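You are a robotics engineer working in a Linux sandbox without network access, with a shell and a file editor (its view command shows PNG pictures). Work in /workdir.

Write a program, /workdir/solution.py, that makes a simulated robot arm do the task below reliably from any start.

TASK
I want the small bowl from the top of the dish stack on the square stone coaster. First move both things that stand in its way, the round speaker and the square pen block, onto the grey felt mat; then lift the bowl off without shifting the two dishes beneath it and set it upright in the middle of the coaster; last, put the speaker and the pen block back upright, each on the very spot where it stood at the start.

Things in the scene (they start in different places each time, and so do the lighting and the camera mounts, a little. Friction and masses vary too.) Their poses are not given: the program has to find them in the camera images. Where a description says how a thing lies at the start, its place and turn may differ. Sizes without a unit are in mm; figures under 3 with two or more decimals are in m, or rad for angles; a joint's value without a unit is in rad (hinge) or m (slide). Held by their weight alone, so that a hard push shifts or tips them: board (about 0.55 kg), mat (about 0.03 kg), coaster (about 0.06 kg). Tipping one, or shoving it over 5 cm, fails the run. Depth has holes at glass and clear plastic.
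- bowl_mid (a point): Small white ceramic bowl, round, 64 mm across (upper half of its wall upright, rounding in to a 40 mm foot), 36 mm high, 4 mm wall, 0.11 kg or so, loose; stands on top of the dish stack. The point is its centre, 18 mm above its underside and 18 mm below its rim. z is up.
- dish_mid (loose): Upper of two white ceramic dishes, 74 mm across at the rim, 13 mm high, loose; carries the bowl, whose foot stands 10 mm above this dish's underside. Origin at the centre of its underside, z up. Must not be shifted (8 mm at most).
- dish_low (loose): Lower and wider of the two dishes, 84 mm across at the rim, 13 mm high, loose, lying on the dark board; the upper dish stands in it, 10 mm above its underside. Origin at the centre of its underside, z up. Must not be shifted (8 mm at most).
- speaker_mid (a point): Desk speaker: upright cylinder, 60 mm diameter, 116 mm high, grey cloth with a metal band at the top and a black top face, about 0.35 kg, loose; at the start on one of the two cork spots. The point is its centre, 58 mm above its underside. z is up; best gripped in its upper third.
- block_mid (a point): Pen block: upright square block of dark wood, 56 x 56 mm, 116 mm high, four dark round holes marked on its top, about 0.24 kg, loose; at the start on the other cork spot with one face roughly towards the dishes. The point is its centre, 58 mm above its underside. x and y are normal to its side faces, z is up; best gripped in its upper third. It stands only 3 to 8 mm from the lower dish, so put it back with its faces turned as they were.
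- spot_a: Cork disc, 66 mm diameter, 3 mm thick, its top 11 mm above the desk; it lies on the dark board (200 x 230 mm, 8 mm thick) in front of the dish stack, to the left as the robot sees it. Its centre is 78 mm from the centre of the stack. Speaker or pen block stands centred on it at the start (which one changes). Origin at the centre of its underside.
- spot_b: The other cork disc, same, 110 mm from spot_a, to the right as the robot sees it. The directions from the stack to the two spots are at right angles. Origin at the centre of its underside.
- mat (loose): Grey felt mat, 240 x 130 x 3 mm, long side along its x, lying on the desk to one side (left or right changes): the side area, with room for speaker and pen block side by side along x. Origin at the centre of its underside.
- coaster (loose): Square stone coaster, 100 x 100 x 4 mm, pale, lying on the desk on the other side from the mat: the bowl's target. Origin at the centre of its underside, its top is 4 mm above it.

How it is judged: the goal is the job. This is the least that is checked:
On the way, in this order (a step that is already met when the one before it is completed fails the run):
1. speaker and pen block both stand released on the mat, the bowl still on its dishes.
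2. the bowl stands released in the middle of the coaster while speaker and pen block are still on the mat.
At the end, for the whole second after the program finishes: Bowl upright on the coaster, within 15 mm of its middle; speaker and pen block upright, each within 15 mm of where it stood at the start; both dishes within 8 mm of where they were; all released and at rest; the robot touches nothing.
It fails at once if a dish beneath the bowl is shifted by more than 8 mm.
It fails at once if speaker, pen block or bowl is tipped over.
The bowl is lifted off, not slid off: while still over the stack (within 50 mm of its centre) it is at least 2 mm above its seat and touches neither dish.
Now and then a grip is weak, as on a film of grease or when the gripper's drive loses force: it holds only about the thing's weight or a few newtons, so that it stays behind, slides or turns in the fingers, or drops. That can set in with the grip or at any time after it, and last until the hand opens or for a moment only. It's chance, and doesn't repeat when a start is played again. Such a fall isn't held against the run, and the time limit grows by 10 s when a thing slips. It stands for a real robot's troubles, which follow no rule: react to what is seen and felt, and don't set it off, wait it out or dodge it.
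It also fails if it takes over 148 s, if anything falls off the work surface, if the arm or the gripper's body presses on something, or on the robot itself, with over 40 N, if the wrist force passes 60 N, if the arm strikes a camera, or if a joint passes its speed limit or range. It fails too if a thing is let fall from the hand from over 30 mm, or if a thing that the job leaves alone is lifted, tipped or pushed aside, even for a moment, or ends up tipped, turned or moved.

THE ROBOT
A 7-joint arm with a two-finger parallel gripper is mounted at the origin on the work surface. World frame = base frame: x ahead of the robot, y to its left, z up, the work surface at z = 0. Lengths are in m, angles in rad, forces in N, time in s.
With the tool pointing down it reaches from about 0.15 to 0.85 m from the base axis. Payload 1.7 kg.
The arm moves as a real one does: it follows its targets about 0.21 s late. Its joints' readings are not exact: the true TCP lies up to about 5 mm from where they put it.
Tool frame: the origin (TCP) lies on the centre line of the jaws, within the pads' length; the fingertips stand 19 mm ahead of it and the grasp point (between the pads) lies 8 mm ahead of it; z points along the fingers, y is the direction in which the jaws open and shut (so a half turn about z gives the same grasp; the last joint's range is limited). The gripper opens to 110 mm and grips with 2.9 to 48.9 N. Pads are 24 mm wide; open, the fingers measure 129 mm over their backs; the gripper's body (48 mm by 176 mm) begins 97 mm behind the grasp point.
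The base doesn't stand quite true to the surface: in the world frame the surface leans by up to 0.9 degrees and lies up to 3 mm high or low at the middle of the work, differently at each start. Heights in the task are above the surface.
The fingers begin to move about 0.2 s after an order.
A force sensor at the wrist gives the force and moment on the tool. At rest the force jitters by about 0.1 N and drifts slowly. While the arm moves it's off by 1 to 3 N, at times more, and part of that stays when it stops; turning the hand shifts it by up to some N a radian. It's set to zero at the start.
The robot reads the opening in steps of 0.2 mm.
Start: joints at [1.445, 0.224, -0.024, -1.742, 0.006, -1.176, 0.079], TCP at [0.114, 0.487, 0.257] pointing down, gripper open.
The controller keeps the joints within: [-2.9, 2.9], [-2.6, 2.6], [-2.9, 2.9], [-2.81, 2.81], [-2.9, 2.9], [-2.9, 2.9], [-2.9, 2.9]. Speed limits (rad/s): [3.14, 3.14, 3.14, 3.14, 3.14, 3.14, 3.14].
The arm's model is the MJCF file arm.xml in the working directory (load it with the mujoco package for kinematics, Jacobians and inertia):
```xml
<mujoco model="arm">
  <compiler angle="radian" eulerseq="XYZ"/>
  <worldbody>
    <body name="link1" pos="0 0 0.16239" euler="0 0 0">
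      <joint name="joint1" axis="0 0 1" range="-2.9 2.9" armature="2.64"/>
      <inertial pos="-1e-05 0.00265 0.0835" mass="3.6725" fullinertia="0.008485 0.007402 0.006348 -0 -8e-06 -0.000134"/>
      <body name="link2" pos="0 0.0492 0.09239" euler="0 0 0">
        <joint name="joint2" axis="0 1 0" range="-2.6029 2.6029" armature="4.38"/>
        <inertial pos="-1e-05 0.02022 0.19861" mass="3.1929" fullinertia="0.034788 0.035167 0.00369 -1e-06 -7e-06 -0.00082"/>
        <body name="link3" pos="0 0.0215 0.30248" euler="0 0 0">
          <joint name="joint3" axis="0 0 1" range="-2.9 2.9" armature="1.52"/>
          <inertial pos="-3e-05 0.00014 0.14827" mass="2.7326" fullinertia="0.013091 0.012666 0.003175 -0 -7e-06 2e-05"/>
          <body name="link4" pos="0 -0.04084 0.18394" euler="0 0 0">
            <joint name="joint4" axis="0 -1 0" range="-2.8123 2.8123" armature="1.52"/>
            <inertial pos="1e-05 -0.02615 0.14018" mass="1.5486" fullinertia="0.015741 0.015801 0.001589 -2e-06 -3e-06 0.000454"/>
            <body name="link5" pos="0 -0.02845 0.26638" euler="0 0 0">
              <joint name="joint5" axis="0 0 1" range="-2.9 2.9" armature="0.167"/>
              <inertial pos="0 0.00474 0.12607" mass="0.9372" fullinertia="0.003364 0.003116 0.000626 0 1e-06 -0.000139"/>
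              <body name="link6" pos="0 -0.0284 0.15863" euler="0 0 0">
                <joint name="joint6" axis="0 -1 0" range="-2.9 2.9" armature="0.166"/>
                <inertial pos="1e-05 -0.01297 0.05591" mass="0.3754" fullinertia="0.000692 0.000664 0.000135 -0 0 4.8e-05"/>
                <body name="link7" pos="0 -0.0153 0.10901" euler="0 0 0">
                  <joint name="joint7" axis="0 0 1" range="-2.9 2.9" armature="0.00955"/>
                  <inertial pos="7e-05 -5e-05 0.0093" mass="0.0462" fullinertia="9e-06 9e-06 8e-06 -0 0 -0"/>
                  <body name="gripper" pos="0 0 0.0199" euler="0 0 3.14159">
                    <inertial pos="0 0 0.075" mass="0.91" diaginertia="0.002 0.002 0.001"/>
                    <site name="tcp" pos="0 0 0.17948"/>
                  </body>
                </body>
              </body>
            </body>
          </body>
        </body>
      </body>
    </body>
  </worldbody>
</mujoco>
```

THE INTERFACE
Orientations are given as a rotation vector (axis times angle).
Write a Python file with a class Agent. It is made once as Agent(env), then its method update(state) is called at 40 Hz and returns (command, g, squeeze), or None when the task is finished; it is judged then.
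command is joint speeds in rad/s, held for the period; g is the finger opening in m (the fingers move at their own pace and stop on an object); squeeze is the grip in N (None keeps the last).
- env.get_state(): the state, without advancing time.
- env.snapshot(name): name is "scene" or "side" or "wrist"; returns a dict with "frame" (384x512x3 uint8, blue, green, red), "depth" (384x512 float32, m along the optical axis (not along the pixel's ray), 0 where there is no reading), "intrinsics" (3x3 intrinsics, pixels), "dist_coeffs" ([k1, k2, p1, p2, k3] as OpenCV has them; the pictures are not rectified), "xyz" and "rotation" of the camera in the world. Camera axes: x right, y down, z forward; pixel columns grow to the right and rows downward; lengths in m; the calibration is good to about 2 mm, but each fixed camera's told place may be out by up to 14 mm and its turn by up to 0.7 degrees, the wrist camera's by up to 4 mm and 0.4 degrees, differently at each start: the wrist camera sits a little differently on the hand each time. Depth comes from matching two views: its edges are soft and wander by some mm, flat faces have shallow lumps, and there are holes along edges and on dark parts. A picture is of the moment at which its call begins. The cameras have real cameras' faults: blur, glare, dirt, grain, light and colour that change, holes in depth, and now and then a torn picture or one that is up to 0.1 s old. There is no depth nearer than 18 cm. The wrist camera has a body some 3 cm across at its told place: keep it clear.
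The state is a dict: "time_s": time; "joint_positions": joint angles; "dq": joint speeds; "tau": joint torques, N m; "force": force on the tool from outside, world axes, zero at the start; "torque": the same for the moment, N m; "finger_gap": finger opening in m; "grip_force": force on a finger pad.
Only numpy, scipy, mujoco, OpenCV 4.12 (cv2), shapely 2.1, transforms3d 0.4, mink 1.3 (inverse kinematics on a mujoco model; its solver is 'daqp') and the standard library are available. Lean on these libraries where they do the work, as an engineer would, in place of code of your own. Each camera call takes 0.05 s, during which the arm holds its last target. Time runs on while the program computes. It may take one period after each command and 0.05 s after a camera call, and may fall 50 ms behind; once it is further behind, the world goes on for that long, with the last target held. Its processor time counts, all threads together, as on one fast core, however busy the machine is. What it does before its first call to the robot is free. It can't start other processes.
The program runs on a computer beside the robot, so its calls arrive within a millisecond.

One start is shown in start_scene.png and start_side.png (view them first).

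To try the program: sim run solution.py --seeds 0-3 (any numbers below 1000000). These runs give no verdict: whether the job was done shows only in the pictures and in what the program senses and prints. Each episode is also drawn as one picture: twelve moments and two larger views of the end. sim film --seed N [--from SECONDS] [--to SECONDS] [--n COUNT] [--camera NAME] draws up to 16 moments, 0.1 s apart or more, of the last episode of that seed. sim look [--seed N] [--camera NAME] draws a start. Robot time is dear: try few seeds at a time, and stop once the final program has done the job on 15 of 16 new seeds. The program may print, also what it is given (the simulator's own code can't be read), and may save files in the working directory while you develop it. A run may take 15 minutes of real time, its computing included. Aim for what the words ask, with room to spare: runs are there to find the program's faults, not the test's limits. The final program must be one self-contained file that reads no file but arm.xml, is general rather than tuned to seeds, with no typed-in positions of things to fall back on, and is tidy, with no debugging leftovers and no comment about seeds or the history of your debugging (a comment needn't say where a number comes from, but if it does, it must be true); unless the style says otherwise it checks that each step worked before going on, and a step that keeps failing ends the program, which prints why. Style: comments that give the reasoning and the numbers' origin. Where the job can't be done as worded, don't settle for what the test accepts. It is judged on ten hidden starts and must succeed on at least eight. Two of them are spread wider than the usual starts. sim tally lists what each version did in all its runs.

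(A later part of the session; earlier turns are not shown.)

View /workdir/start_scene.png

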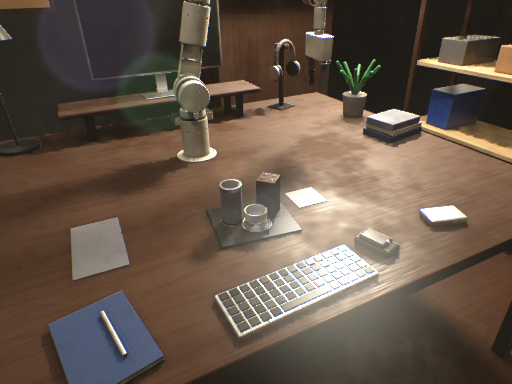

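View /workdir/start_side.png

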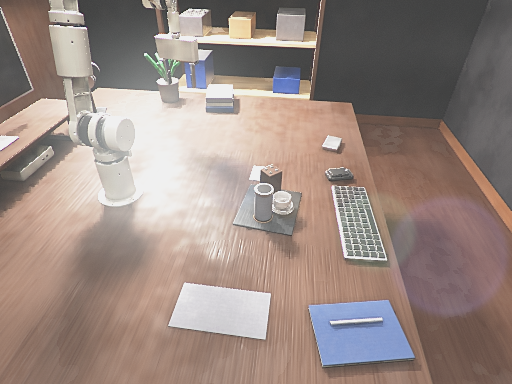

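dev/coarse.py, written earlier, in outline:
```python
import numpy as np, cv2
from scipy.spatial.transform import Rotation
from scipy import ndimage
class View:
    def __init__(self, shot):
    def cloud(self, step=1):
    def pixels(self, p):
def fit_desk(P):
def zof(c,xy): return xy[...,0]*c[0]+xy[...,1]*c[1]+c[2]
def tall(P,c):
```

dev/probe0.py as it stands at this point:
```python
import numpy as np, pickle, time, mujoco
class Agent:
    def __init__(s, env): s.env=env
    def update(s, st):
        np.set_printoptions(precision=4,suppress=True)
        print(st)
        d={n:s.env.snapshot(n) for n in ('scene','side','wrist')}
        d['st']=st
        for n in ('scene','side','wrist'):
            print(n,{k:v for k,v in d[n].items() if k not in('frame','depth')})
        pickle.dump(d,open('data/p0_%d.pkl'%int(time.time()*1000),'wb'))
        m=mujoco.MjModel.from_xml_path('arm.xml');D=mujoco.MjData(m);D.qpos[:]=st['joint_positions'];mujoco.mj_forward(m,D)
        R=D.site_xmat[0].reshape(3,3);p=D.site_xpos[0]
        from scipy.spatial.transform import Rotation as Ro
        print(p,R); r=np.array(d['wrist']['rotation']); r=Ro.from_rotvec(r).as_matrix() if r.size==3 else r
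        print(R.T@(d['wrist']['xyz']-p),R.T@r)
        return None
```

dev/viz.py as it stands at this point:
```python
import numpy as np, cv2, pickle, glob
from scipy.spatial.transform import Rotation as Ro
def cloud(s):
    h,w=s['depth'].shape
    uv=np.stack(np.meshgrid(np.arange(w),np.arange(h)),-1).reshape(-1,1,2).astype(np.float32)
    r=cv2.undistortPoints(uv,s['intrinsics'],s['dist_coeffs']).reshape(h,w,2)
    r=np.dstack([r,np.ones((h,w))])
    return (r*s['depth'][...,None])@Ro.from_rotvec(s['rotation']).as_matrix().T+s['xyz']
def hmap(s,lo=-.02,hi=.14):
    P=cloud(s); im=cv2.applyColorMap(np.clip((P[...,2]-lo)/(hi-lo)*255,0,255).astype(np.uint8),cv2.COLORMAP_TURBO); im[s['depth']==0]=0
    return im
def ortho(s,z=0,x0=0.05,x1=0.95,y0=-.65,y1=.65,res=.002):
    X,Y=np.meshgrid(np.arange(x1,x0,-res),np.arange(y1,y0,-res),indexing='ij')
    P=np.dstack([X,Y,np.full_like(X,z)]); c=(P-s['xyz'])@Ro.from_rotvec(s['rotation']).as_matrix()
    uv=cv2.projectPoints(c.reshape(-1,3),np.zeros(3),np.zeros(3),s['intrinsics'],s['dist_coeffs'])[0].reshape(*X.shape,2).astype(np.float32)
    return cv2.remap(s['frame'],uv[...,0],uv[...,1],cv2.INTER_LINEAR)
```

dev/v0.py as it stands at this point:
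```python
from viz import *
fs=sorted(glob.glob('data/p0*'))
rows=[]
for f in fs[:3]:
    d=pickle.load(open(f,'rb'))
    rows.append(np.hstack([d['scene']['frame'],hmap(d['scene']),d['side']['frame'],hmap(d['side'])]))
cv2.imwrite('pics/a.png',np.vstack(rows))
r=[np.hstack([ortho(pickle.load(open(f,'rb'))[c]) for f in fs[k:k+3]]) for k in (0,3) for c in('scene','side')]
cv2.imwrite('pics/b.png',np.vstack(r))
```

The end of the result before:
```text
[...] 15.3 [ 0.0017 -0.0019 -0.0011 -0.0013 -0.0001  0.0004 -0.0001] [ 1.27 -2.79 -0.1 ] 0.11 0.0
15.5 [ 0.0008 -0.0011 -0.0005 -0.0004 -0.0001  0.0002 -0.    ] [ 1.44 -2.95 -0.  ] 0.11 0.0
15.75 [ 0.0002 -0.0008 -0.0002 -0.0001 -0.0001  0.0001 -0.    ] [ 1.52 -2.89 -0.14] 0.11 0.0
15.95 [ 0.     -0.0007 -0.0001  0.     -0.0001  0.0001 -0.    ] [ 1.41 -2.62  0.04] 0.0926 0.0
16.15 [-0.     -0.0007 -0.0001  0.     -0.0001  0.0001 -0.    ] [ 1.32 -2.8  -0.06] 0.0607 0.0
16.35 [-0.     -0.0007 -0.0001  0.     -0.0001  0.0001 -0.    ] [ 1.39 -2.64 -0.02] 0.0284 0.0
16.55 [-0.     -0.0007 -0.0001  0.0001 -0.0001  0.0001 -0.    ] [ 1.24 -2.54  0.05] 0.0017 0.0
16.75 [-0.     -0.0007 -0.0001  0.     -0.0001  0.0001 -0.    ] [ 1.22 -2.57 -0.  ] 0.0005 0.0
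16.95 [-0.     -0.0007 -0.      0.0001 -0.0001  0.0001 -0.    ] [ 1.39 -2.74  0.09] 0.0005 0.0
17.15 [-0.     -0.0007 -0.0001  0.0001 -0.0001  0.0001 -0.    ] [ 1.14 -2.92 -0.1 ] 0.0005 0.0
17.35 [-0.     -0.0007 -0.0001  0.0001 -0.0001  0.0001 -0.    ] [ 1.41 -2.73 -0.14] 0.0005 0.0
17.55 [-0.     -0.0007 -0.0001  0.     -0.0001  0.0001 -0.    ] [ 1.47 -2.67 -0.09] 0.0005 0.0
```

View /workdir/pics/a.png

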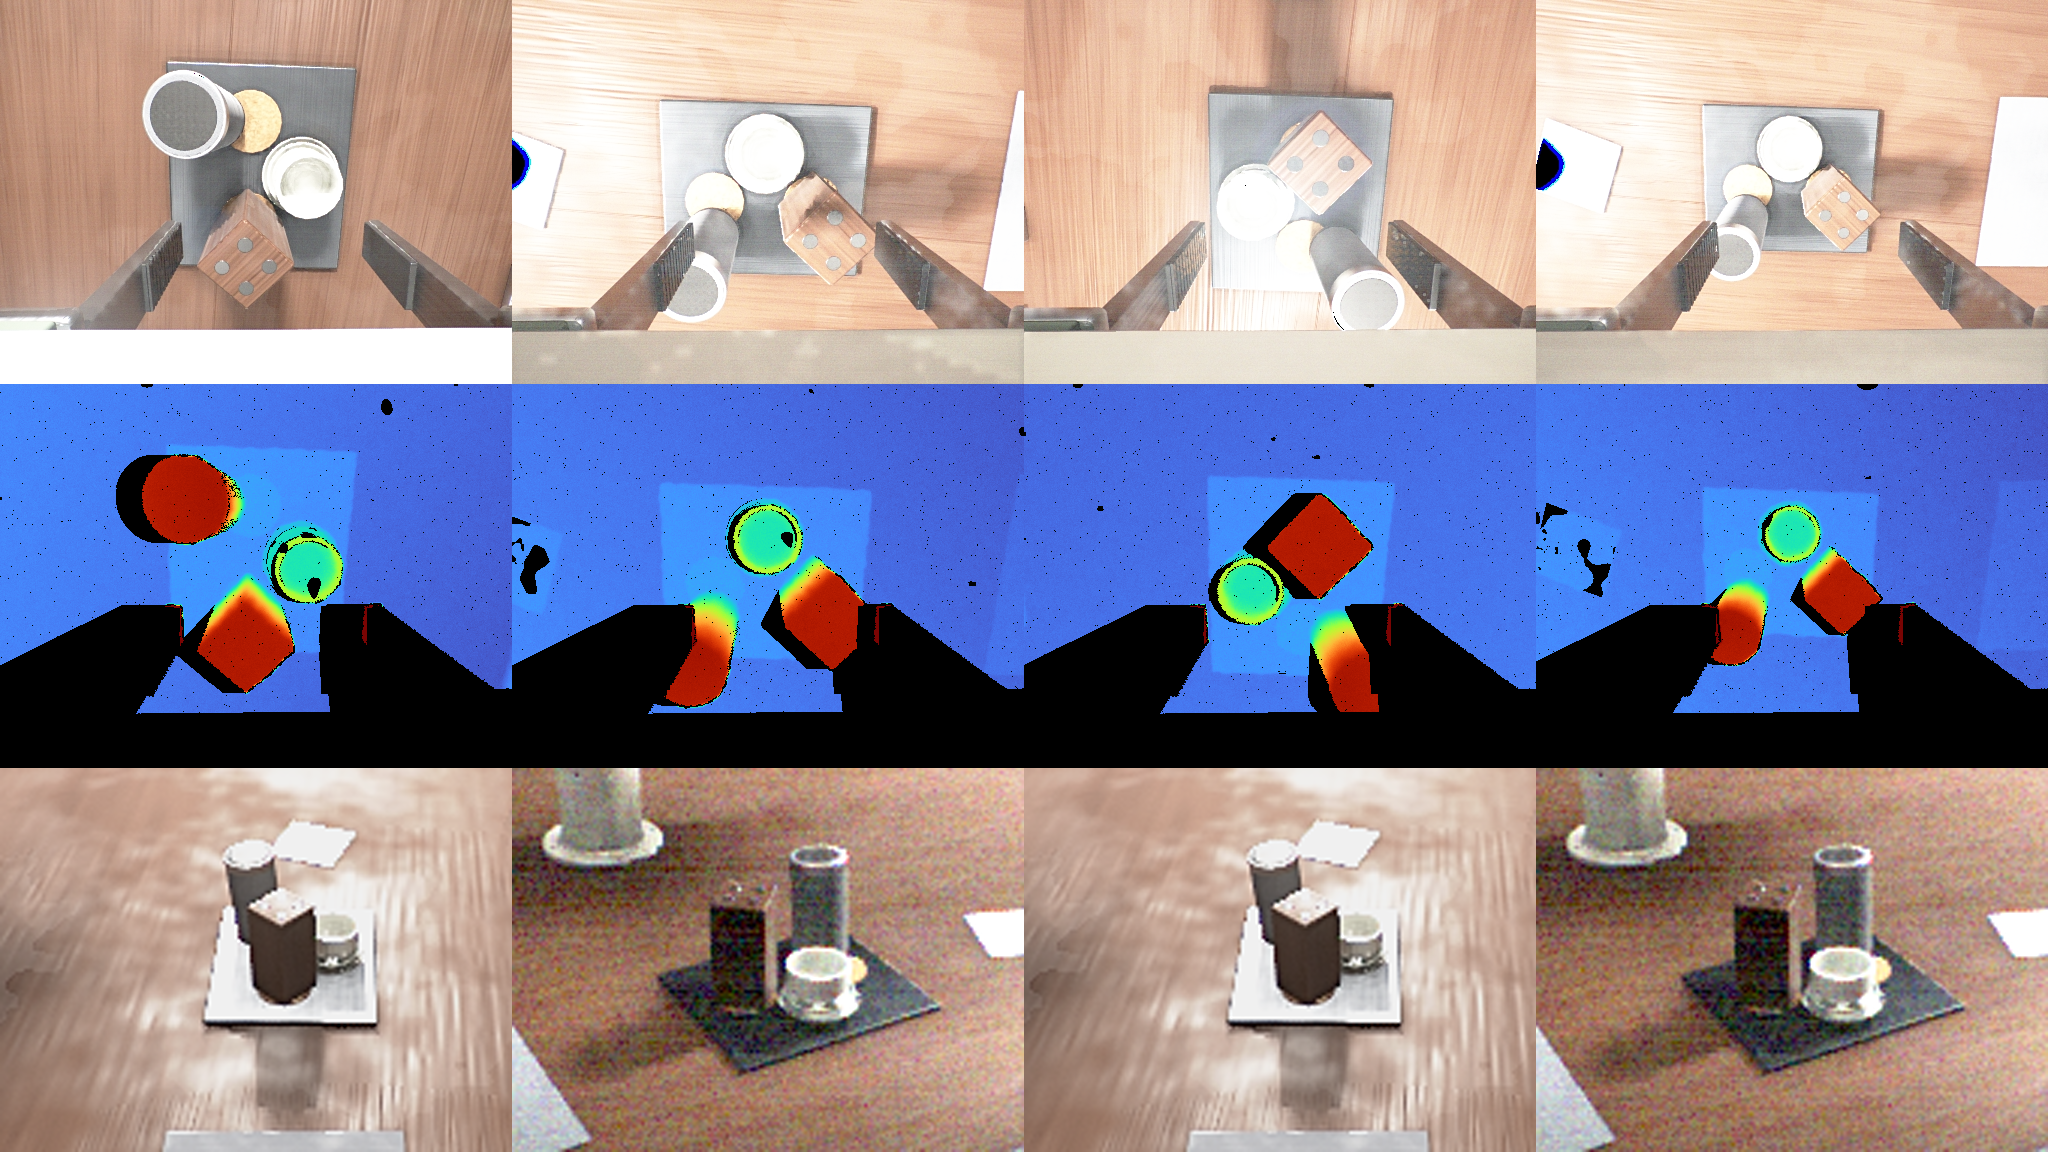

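```bash
cd /workdir; cat > dev/fine.py <<'E'
from coarse import *
import shapely, glob, pickle
from scipy.optimize import least_squares
np.set_printoptions(precision=1,suppress=True,linewidth=160)
def clusters(P,cell=.003,least=60):
    if len(P)<least: return []
    ij=((P[:,:2]-P[:,:2].min(0))/cell).astype(int)+2; g=np.zeros(ij.max(0)+3,int); np.add.at(g,tuple(ij.T),1)
    lab,n=ndimage.label(ndimage.binary_dilation(g>=2),np.ones((3,3))); l=np.where(g>=2,lab,0)[tuple(ij.T)]
    return [P[l==i] for i in range(1,n+1) if (l==i).sum()>=least]
def fit(P,r,sq):
    ring=shapely.MultiPoint(P[:,:2]).convex_hull.exterior
    E=shapely.get_coordinates(ring.interpolate(np.linspace(0,1,90,endpoint=False),normalized=True))
    def res(x):
        d=E-x[:2]
        if not sq: return np.hypot(*d.T)-r
        c,s=np.cos(x[2]),np.sin(x[2]); return np.maximum(abs(d@[c,s]),abs(d@[-s,c]))-r
    a=np.radians(cv2.minAreaRect((E*1e3).astype(np.float32))[2])
    o=least_squares(res,np.r_[E.mean(0),a],loss='soft_l1',f_scale=.001,x_scale=[1,1,30])
    return o.x,o.fun
if __name__=='__main__':
  for f in sorted(glob.glob('data/p1*')):
    log,sh=pickle.load(open(f,'rb')); print(f)
    for i in range(2,9):
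        v=View(sh[i][1]);P=v.cloud();c=fit_desk(P);h=P[:,2]-zof(c,P); T=[]
        print(' view',i,'plane mrad',c[:2]*1e3,end=' ')
        for C in clusters(P[(h>.115)&(h<.14)],least=300):
            top=np.percentile(C[:,2],70);C=C[C[:,2]>top-.005]
            n=np.linalg.lstsq(np.c_[C[:,:2],np.ones(len(C))],C[:,2],rcond=None)[0]
            a,b=fit(C,.03,0),fit(C,.028,1); sq=abs(b[1]).mean()<abs(a[1]).mean(); x,r=b if sq else a; T.append(x[:2])
            print('|','B' if sq else 'S',x[:2]*1e3,'%.1f'%(np.degrees(x[2])%90*sq),'z%.1f h%.1f'%(top*1e3,1e3*(top-zof(c,x))),np.array([abs(a[1]).mean(),abs(b[1]).mean(),np.median(r)])*1e3,np.degrees(n[:2]-c[:2]),end=' ')
        k=(h>.05)&(h<.075)&(np.hypot(*(P[:,:2]-np.mean(T,0)).T)<.13)
        for t in T: k&=np.hypot(*(P[:,:2]-t).T)>.043
        for C in clusters(P[k],least=200):
            top=np.percentile(C[:,2],85);C=C[C[:,2]>top-.005];x,r=fit(C,.032,0);print('| bowl',x[:2]*1e3,'h%.1f'%(1e3*(top-zof(c,x))),np.array([abs(r).mean(),np.median(r)])*1e3,end='')
        print()
E
python dev/fine.py; sim run dev/probe0.py --seeds 6-25 >/dev/null; cat > dev/v0.py <<'E'
from viz import *
fs=sorted(glob.glob('data/p0*'))[6:]
r=[np.hstack([ortho(pickle.load(open(f,'rb'))['scene'],res=.003) for f in fs[k:k+4]]) for k in range(0,20,4)]
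cv2.imwrite('pics/b.png',np.vstack(r))
E
python dev/v0.py
```

View /workdir/pics/b.png

```text
data/p1_1799216148214.pkl
 view 2 plane mrad [0.8 5.6] | S [551.  -42.5] 0.0 z126.2 h127.8 [ 0.4  2.2 -0.1] [-0.1 -0.1] | B [ 574.  -149.6] 53.4 z125.3 h127.4 [2.8 0.3 0. ] [-0.2 -0.6] | bowl [615.7 -84.2] h63.8 [ 0.9 -0.9]
 view 3 plane mrad [0.9 5.7] | S [550.9 -42.4] 0.0 z126.3 h127.8 [ 0.3  2.1 -0.1] [-0.3 -0.1] | B [ 574.1 -149.5] 53.9 z125.3 h127.4 [2.8 0.3 0. ] [-0.2 -0.7] | bowl [615.7 -84.4] h63.8 [ 0.8 -0.8]
 view 4 plane mrad [ 2.2 11.5] | S [552.1 -42.4] 0.0 z126.4 h127.5 [ 1.2  2.4 -0. ] [-0.1  0.5] | B [ 576.4 -149. ] 55.1 z125.0 h127.3 [ 2.9  0.7 -0.5] [-0.6 -0.5] | bowl [617.2 -83.5] h63.8 [ 0.9 -1. ]
 view 5 plane mrad [ 2.1 11.6] | S [552.4 -42.4] 0.0 z126.4 h127.5 [ 1.8  2.1 -0. ] [0.1 0.7] | B [ 576.  -149.9] 54.7 z125.0 h127.2 [ 3.   0.5 -0.1] [-0.6 -0.5] | bowl [617.  -83.6] h63.9 [ 0.8 -0.8]
 view 6 plane mrad [9.2 8.1] | B [ 575.4 -150.8] 53.9 z125.1 h127.5 [ 2.8  0.3 -0.4] [-0.1 -0. ] | S [553.  -43.4] 0.0 z125.9 h127.7 [ 5.7  6.4 -0.6] [-1.4  0.8] | bowl [617.8 -85. ] h63.8 [ 0.9 -0.8]
 view 7 plane mrad [9.2 8.1] | B [ 575.6 -150.8] 53.7 z125.1 h127.5 [ 2.7  0.4 -0.3] [-0.1  0. ] | S [553.1 -43.5] 0.0 z125.9 h127.7 [ 5.6  6.3 -0.5] [-1.3  0.6] | bowl [617.8 -85.1] h63.6 [ 0.9 -0.9]
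 view 8 plane mrad [ 2.6 11.2] | S [552.1 -42.2] 0.0 z126.3 h127.5 [0.7 2.1 0. ] [-0.5  0.4] | B [ 575.1 -149.1] 53.2 z125.0 h127.3 [ 2.7  0.4 -0.3] [-0.5 -0.2] | bowl [617.2 -83.1] h63.2 [ 1.3 -1.3]
data/p1_1799216149106.pkl
 view 2 plane mrad [-4.9  9.9] | B [608.2  15.2] 49.4 z124.4 h127.3 [ 2.7  0.7 -0.6] [-0. -0.] | S [608.9 -94.9] 0.0 z123.5 h127.5 [0.4 2.2 0.3] [-0.1 -0.6] | bowl [662.7 -37.5] h63.5 [ 1.  -0.9]
 view 3 plane mrad [-5.   9.8] | B [608.2  15.2] 50.0 z124.4 h127.3 [ 2.6  0.7 -0.5] [-0.1 -0.1] | S [608.9 -94.9] 0.0 z123.5 h127.5 [0.5 2.2 0.3] [-0.2 -0.6] | bowl [662.8 -37.9] h63.4 [ 0.7 -0.8]
 view 4 plane mrad [-10.    8.6] | B [606.1  17.1] 50.1 z124.3 h127.2 [ 3.1  1.7 -0.4] [-0.2  0.9] | S [606.6 -91. ] 0.0 z123.6 h127.4 [ 4.4  5.5 -1. ] [-0.9 -1.2] | bowl [659.9 -35.3] h63.8 [ 0.8 -0.8]
 view 5 plane mrad [-10.    8.6] | B [606.2  17.4] 49.8 z124.3 h127.2 [ 3.3  1.8 -0.6] [-0.   1.2] | S [606.7 -90.9] 0.0 z123.6 h127.5 [ 4.3  5.4 -1. ] [-0.8 -1.2] | bowl [659.9 -35.1] h63.8 [ 0.9 -0.9]
 view 6 plane mrad [-11.4   8.2] | S [608.9 -89.3] 0.0 z123.6 h127.6 [ 0.2  2.2 -0.1] [0.2 0.3] | B [608.6  19.9] 50.5 z124.5 h127.5 [ 2.6  1.1 -0.3] [-0.2  0.7] | bowl [662.5 -32.5] h63.9 [ 0.7 -0.7]
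 view 7 plane mrad [-11.4   8.2] | S [608.9 -89.4] 0.0 z123.6 h127.6 [ 0.2  2.2 -0. ] [0.1 0.3] | B [608.7  19.9] 50.1 z124.5 h127.5 [ 2.5  1.2 -0.5] [-0.1  0.9] | bowl [662.5 -32.6] h63.9 [ 0.8 -0.8]
 view 8 plane mrad [-8.1  9. ] | B [606.   17.6] 50.3 z124.2 h127.4 [ 2.3  0.8 -0.5] [-0.4  0.7] | S [606.1 -91.7] 0.0 z123.5 h127.7 [ 1.6  2.8 -0.8] [-0.6 -0.7] | bowl [659.5 -35.6] h63.3 [ 1. -1.]
data/p1_1799216149281.pkl
 view 2 plane mrad [-25.   -0.5] | B [512.9 -10.6] 66.4 z127.0 h127.2 [ 2.7  0.6 -0.6] [-0.2 -0. ] | S [ 538.  -116.8] 0.0 z126.8 h127.5 [ 0.5  2.1 -0.1] [-0.2 -0.3] | bowl [575.7 -49.3] h63.9 [ 1.1 -1. ]
 view 3 plane mrad [-25.   -0.5] | B [513.  -10.6] 67.0 z127.0 h127.1 [ 2.6  0.6 -0.6] [-0.1  0.1] | S [ 537.9 -116.7] 0.0 z126.8 h127.5 [ 0.4  2.2 -0.1] [-0.1 -0.4] | bowl [575.7 -49.5] h63.8 [ 1.1 -1.1]
 view 4 plane mrad [-26.9   1.7] | B [516.1  -6.4] 65.0 z127.3 h126.7 [ 3.2  2.2 -1. ] [0.1 0.7] | S [ 541.1 -111.4] 0.0 z126.7 h127.0 [ 1.9  3.3 -0.6] [-0.2 -0.6] | bowl [578.8 -44.8] h63.4 [ 1.  -0.9]
 view 5 plane mrad [-27.    1.7] | B [516.5  -7.2] 64.2 z127.2 h126.6 [ 3.5  2.5 -1. ] [0.2 0.6] | S [ 541.1 -111.5] 0.0 z126.7 h126.9 [ 1.9  3.3 -0.7] [-0.4 -0.4] | bowl [579.2 -44.9] h63.5 [ 1. -1.]
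 view 6 plane mrad [-20.    2.7] | S [ 545.7 -115. ] 0.0 z126.6 h127.6 [ 0.3  2.2 -0.1] [ 0.1 -0. ] | B [548.3 -13.8] 88.9 z126.5 h127.2 [ 6.9  6.1 -0.8] [-2.   0.9] | bowl [583.7 -47.9] h63.6 [ 4.1 -1.2]
 view 7 plane mrad [-20.    2.5] | S [ 545.7 -115. ] 0.0 z126.6 h127.6 [ 0.2  2.2 -0.1] [0.  0.2] | B [548.3 -13.6] 88.9 z126.5 h127.2 [ 6.9  6.1 -0.8] [-1.8  0.8] | bowl [583.9 -47.9] h63.5 [ 3.9 -1.3]
 view 8 plane mrad [-25.5   0.9] | B [516.   -5.6] 66.4 z127.3 h126.9 [ 2.7  0.8 -0.8] [-0.4  0.7] | S [ 540.8 -111.8] 0.0 z126.8 h127.0 [ 0.7  2.  -0.5] [-0.4 -0. ] | bowl [578.3 -44.4] h63.0 [ 1.2 -1.1]
data/p1_1799216149802.pkl
 view 2 plane mrad [-16.5   4.7] | S [396.3 106.8] 0.0 z130.7 h127.4 [0.4 2.1 0.1] [ 4.4 -0. ] | B [448.5  -2.3] 50.8 z129.6 h127.7 [ 2.7  0.3 -0.1] [ 0.  -0.6] | bowl [501.5  52.2] h63.8 [ 0.5 -0.5]
 view 3 plane mrad [-16.5   4.8] | S [396.5 106.8] 0.0 z130.7 h127.4 [0.4 2.1 0.1] [4.4 0. ] | B [448.2  -2.4] 50.6 z129.6 h127.7 [2.8 0.3 0.2] [ 0.1 -0.6] | bowl [501.4  52.5] h63.4 [ 1.3 -0.8]
 view 4 plane mrad [-13.4  12.3] | B [394.9 106.3] 38.1 z130.6 h126.9 [ 4.9  4.3 -1.5] [4.  1.2] | B [446.3  -0.4] 51.5 z129.2 h127.5 [ 3.   1.5 -0.4] [-0.4 -0.8] | bowl [499.2  55.2] h64.1 [ 1. -1.]
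 view 5 plane mrad [-13.5  12.2] | B [394.4 106.4] 34.8 z130.6 h126.9 [ 5.1  4.6 -1.9] [4.4 1.3] | B [446.4  -0.5] 51.0 z129.3 h127.6 [ 3.1  1.5 -0.3] [-0.3 -0.7] | bowl [499.2  55.3] h63.9 [ 1.3 -1.2]
 view 6 plane mrad [-4.2  8.8] | S [396.4 109.6] 0.0 z130.7 h128.0 [ 6.6  6.7 -3.4] [2.7 1.2] | B [448.    0.9] 50.5 z129.3 h127.8 [ 2.6  0.4 -0.2] [-0.1  0. ] | bowl [501.2  57. ] h64.0 [ 0.6 -0.6]
 view 7 plane mrad [-4.2  8.7] | S [396.2 109.3] 0.0 z130.7 h128.0 [ 6.6  6.8 -3.3] [2.9 1.3] | B [447.8   1. ] 50.5 z129.3 h127.8 [ 2.7  0.3 -0.1] [-0.   0.1] | bowl [501.4  56.9] h63.9 [ 0.7 -0.6]
 view 8 plane mrad [-13.3  11.1] | S [394.6 109.1] 0.0 z130.7 h127.2 [ 2.9  3.8 -0.8] [4.  1.3] | B [445.2  -0.2] 50.9 z129.0 h127.3 [ 2.5  0.6 -0.6] [-0.1 -0.4] | bowl [498.3  55.4] h63.3 [ 1.3 -1.3]
```

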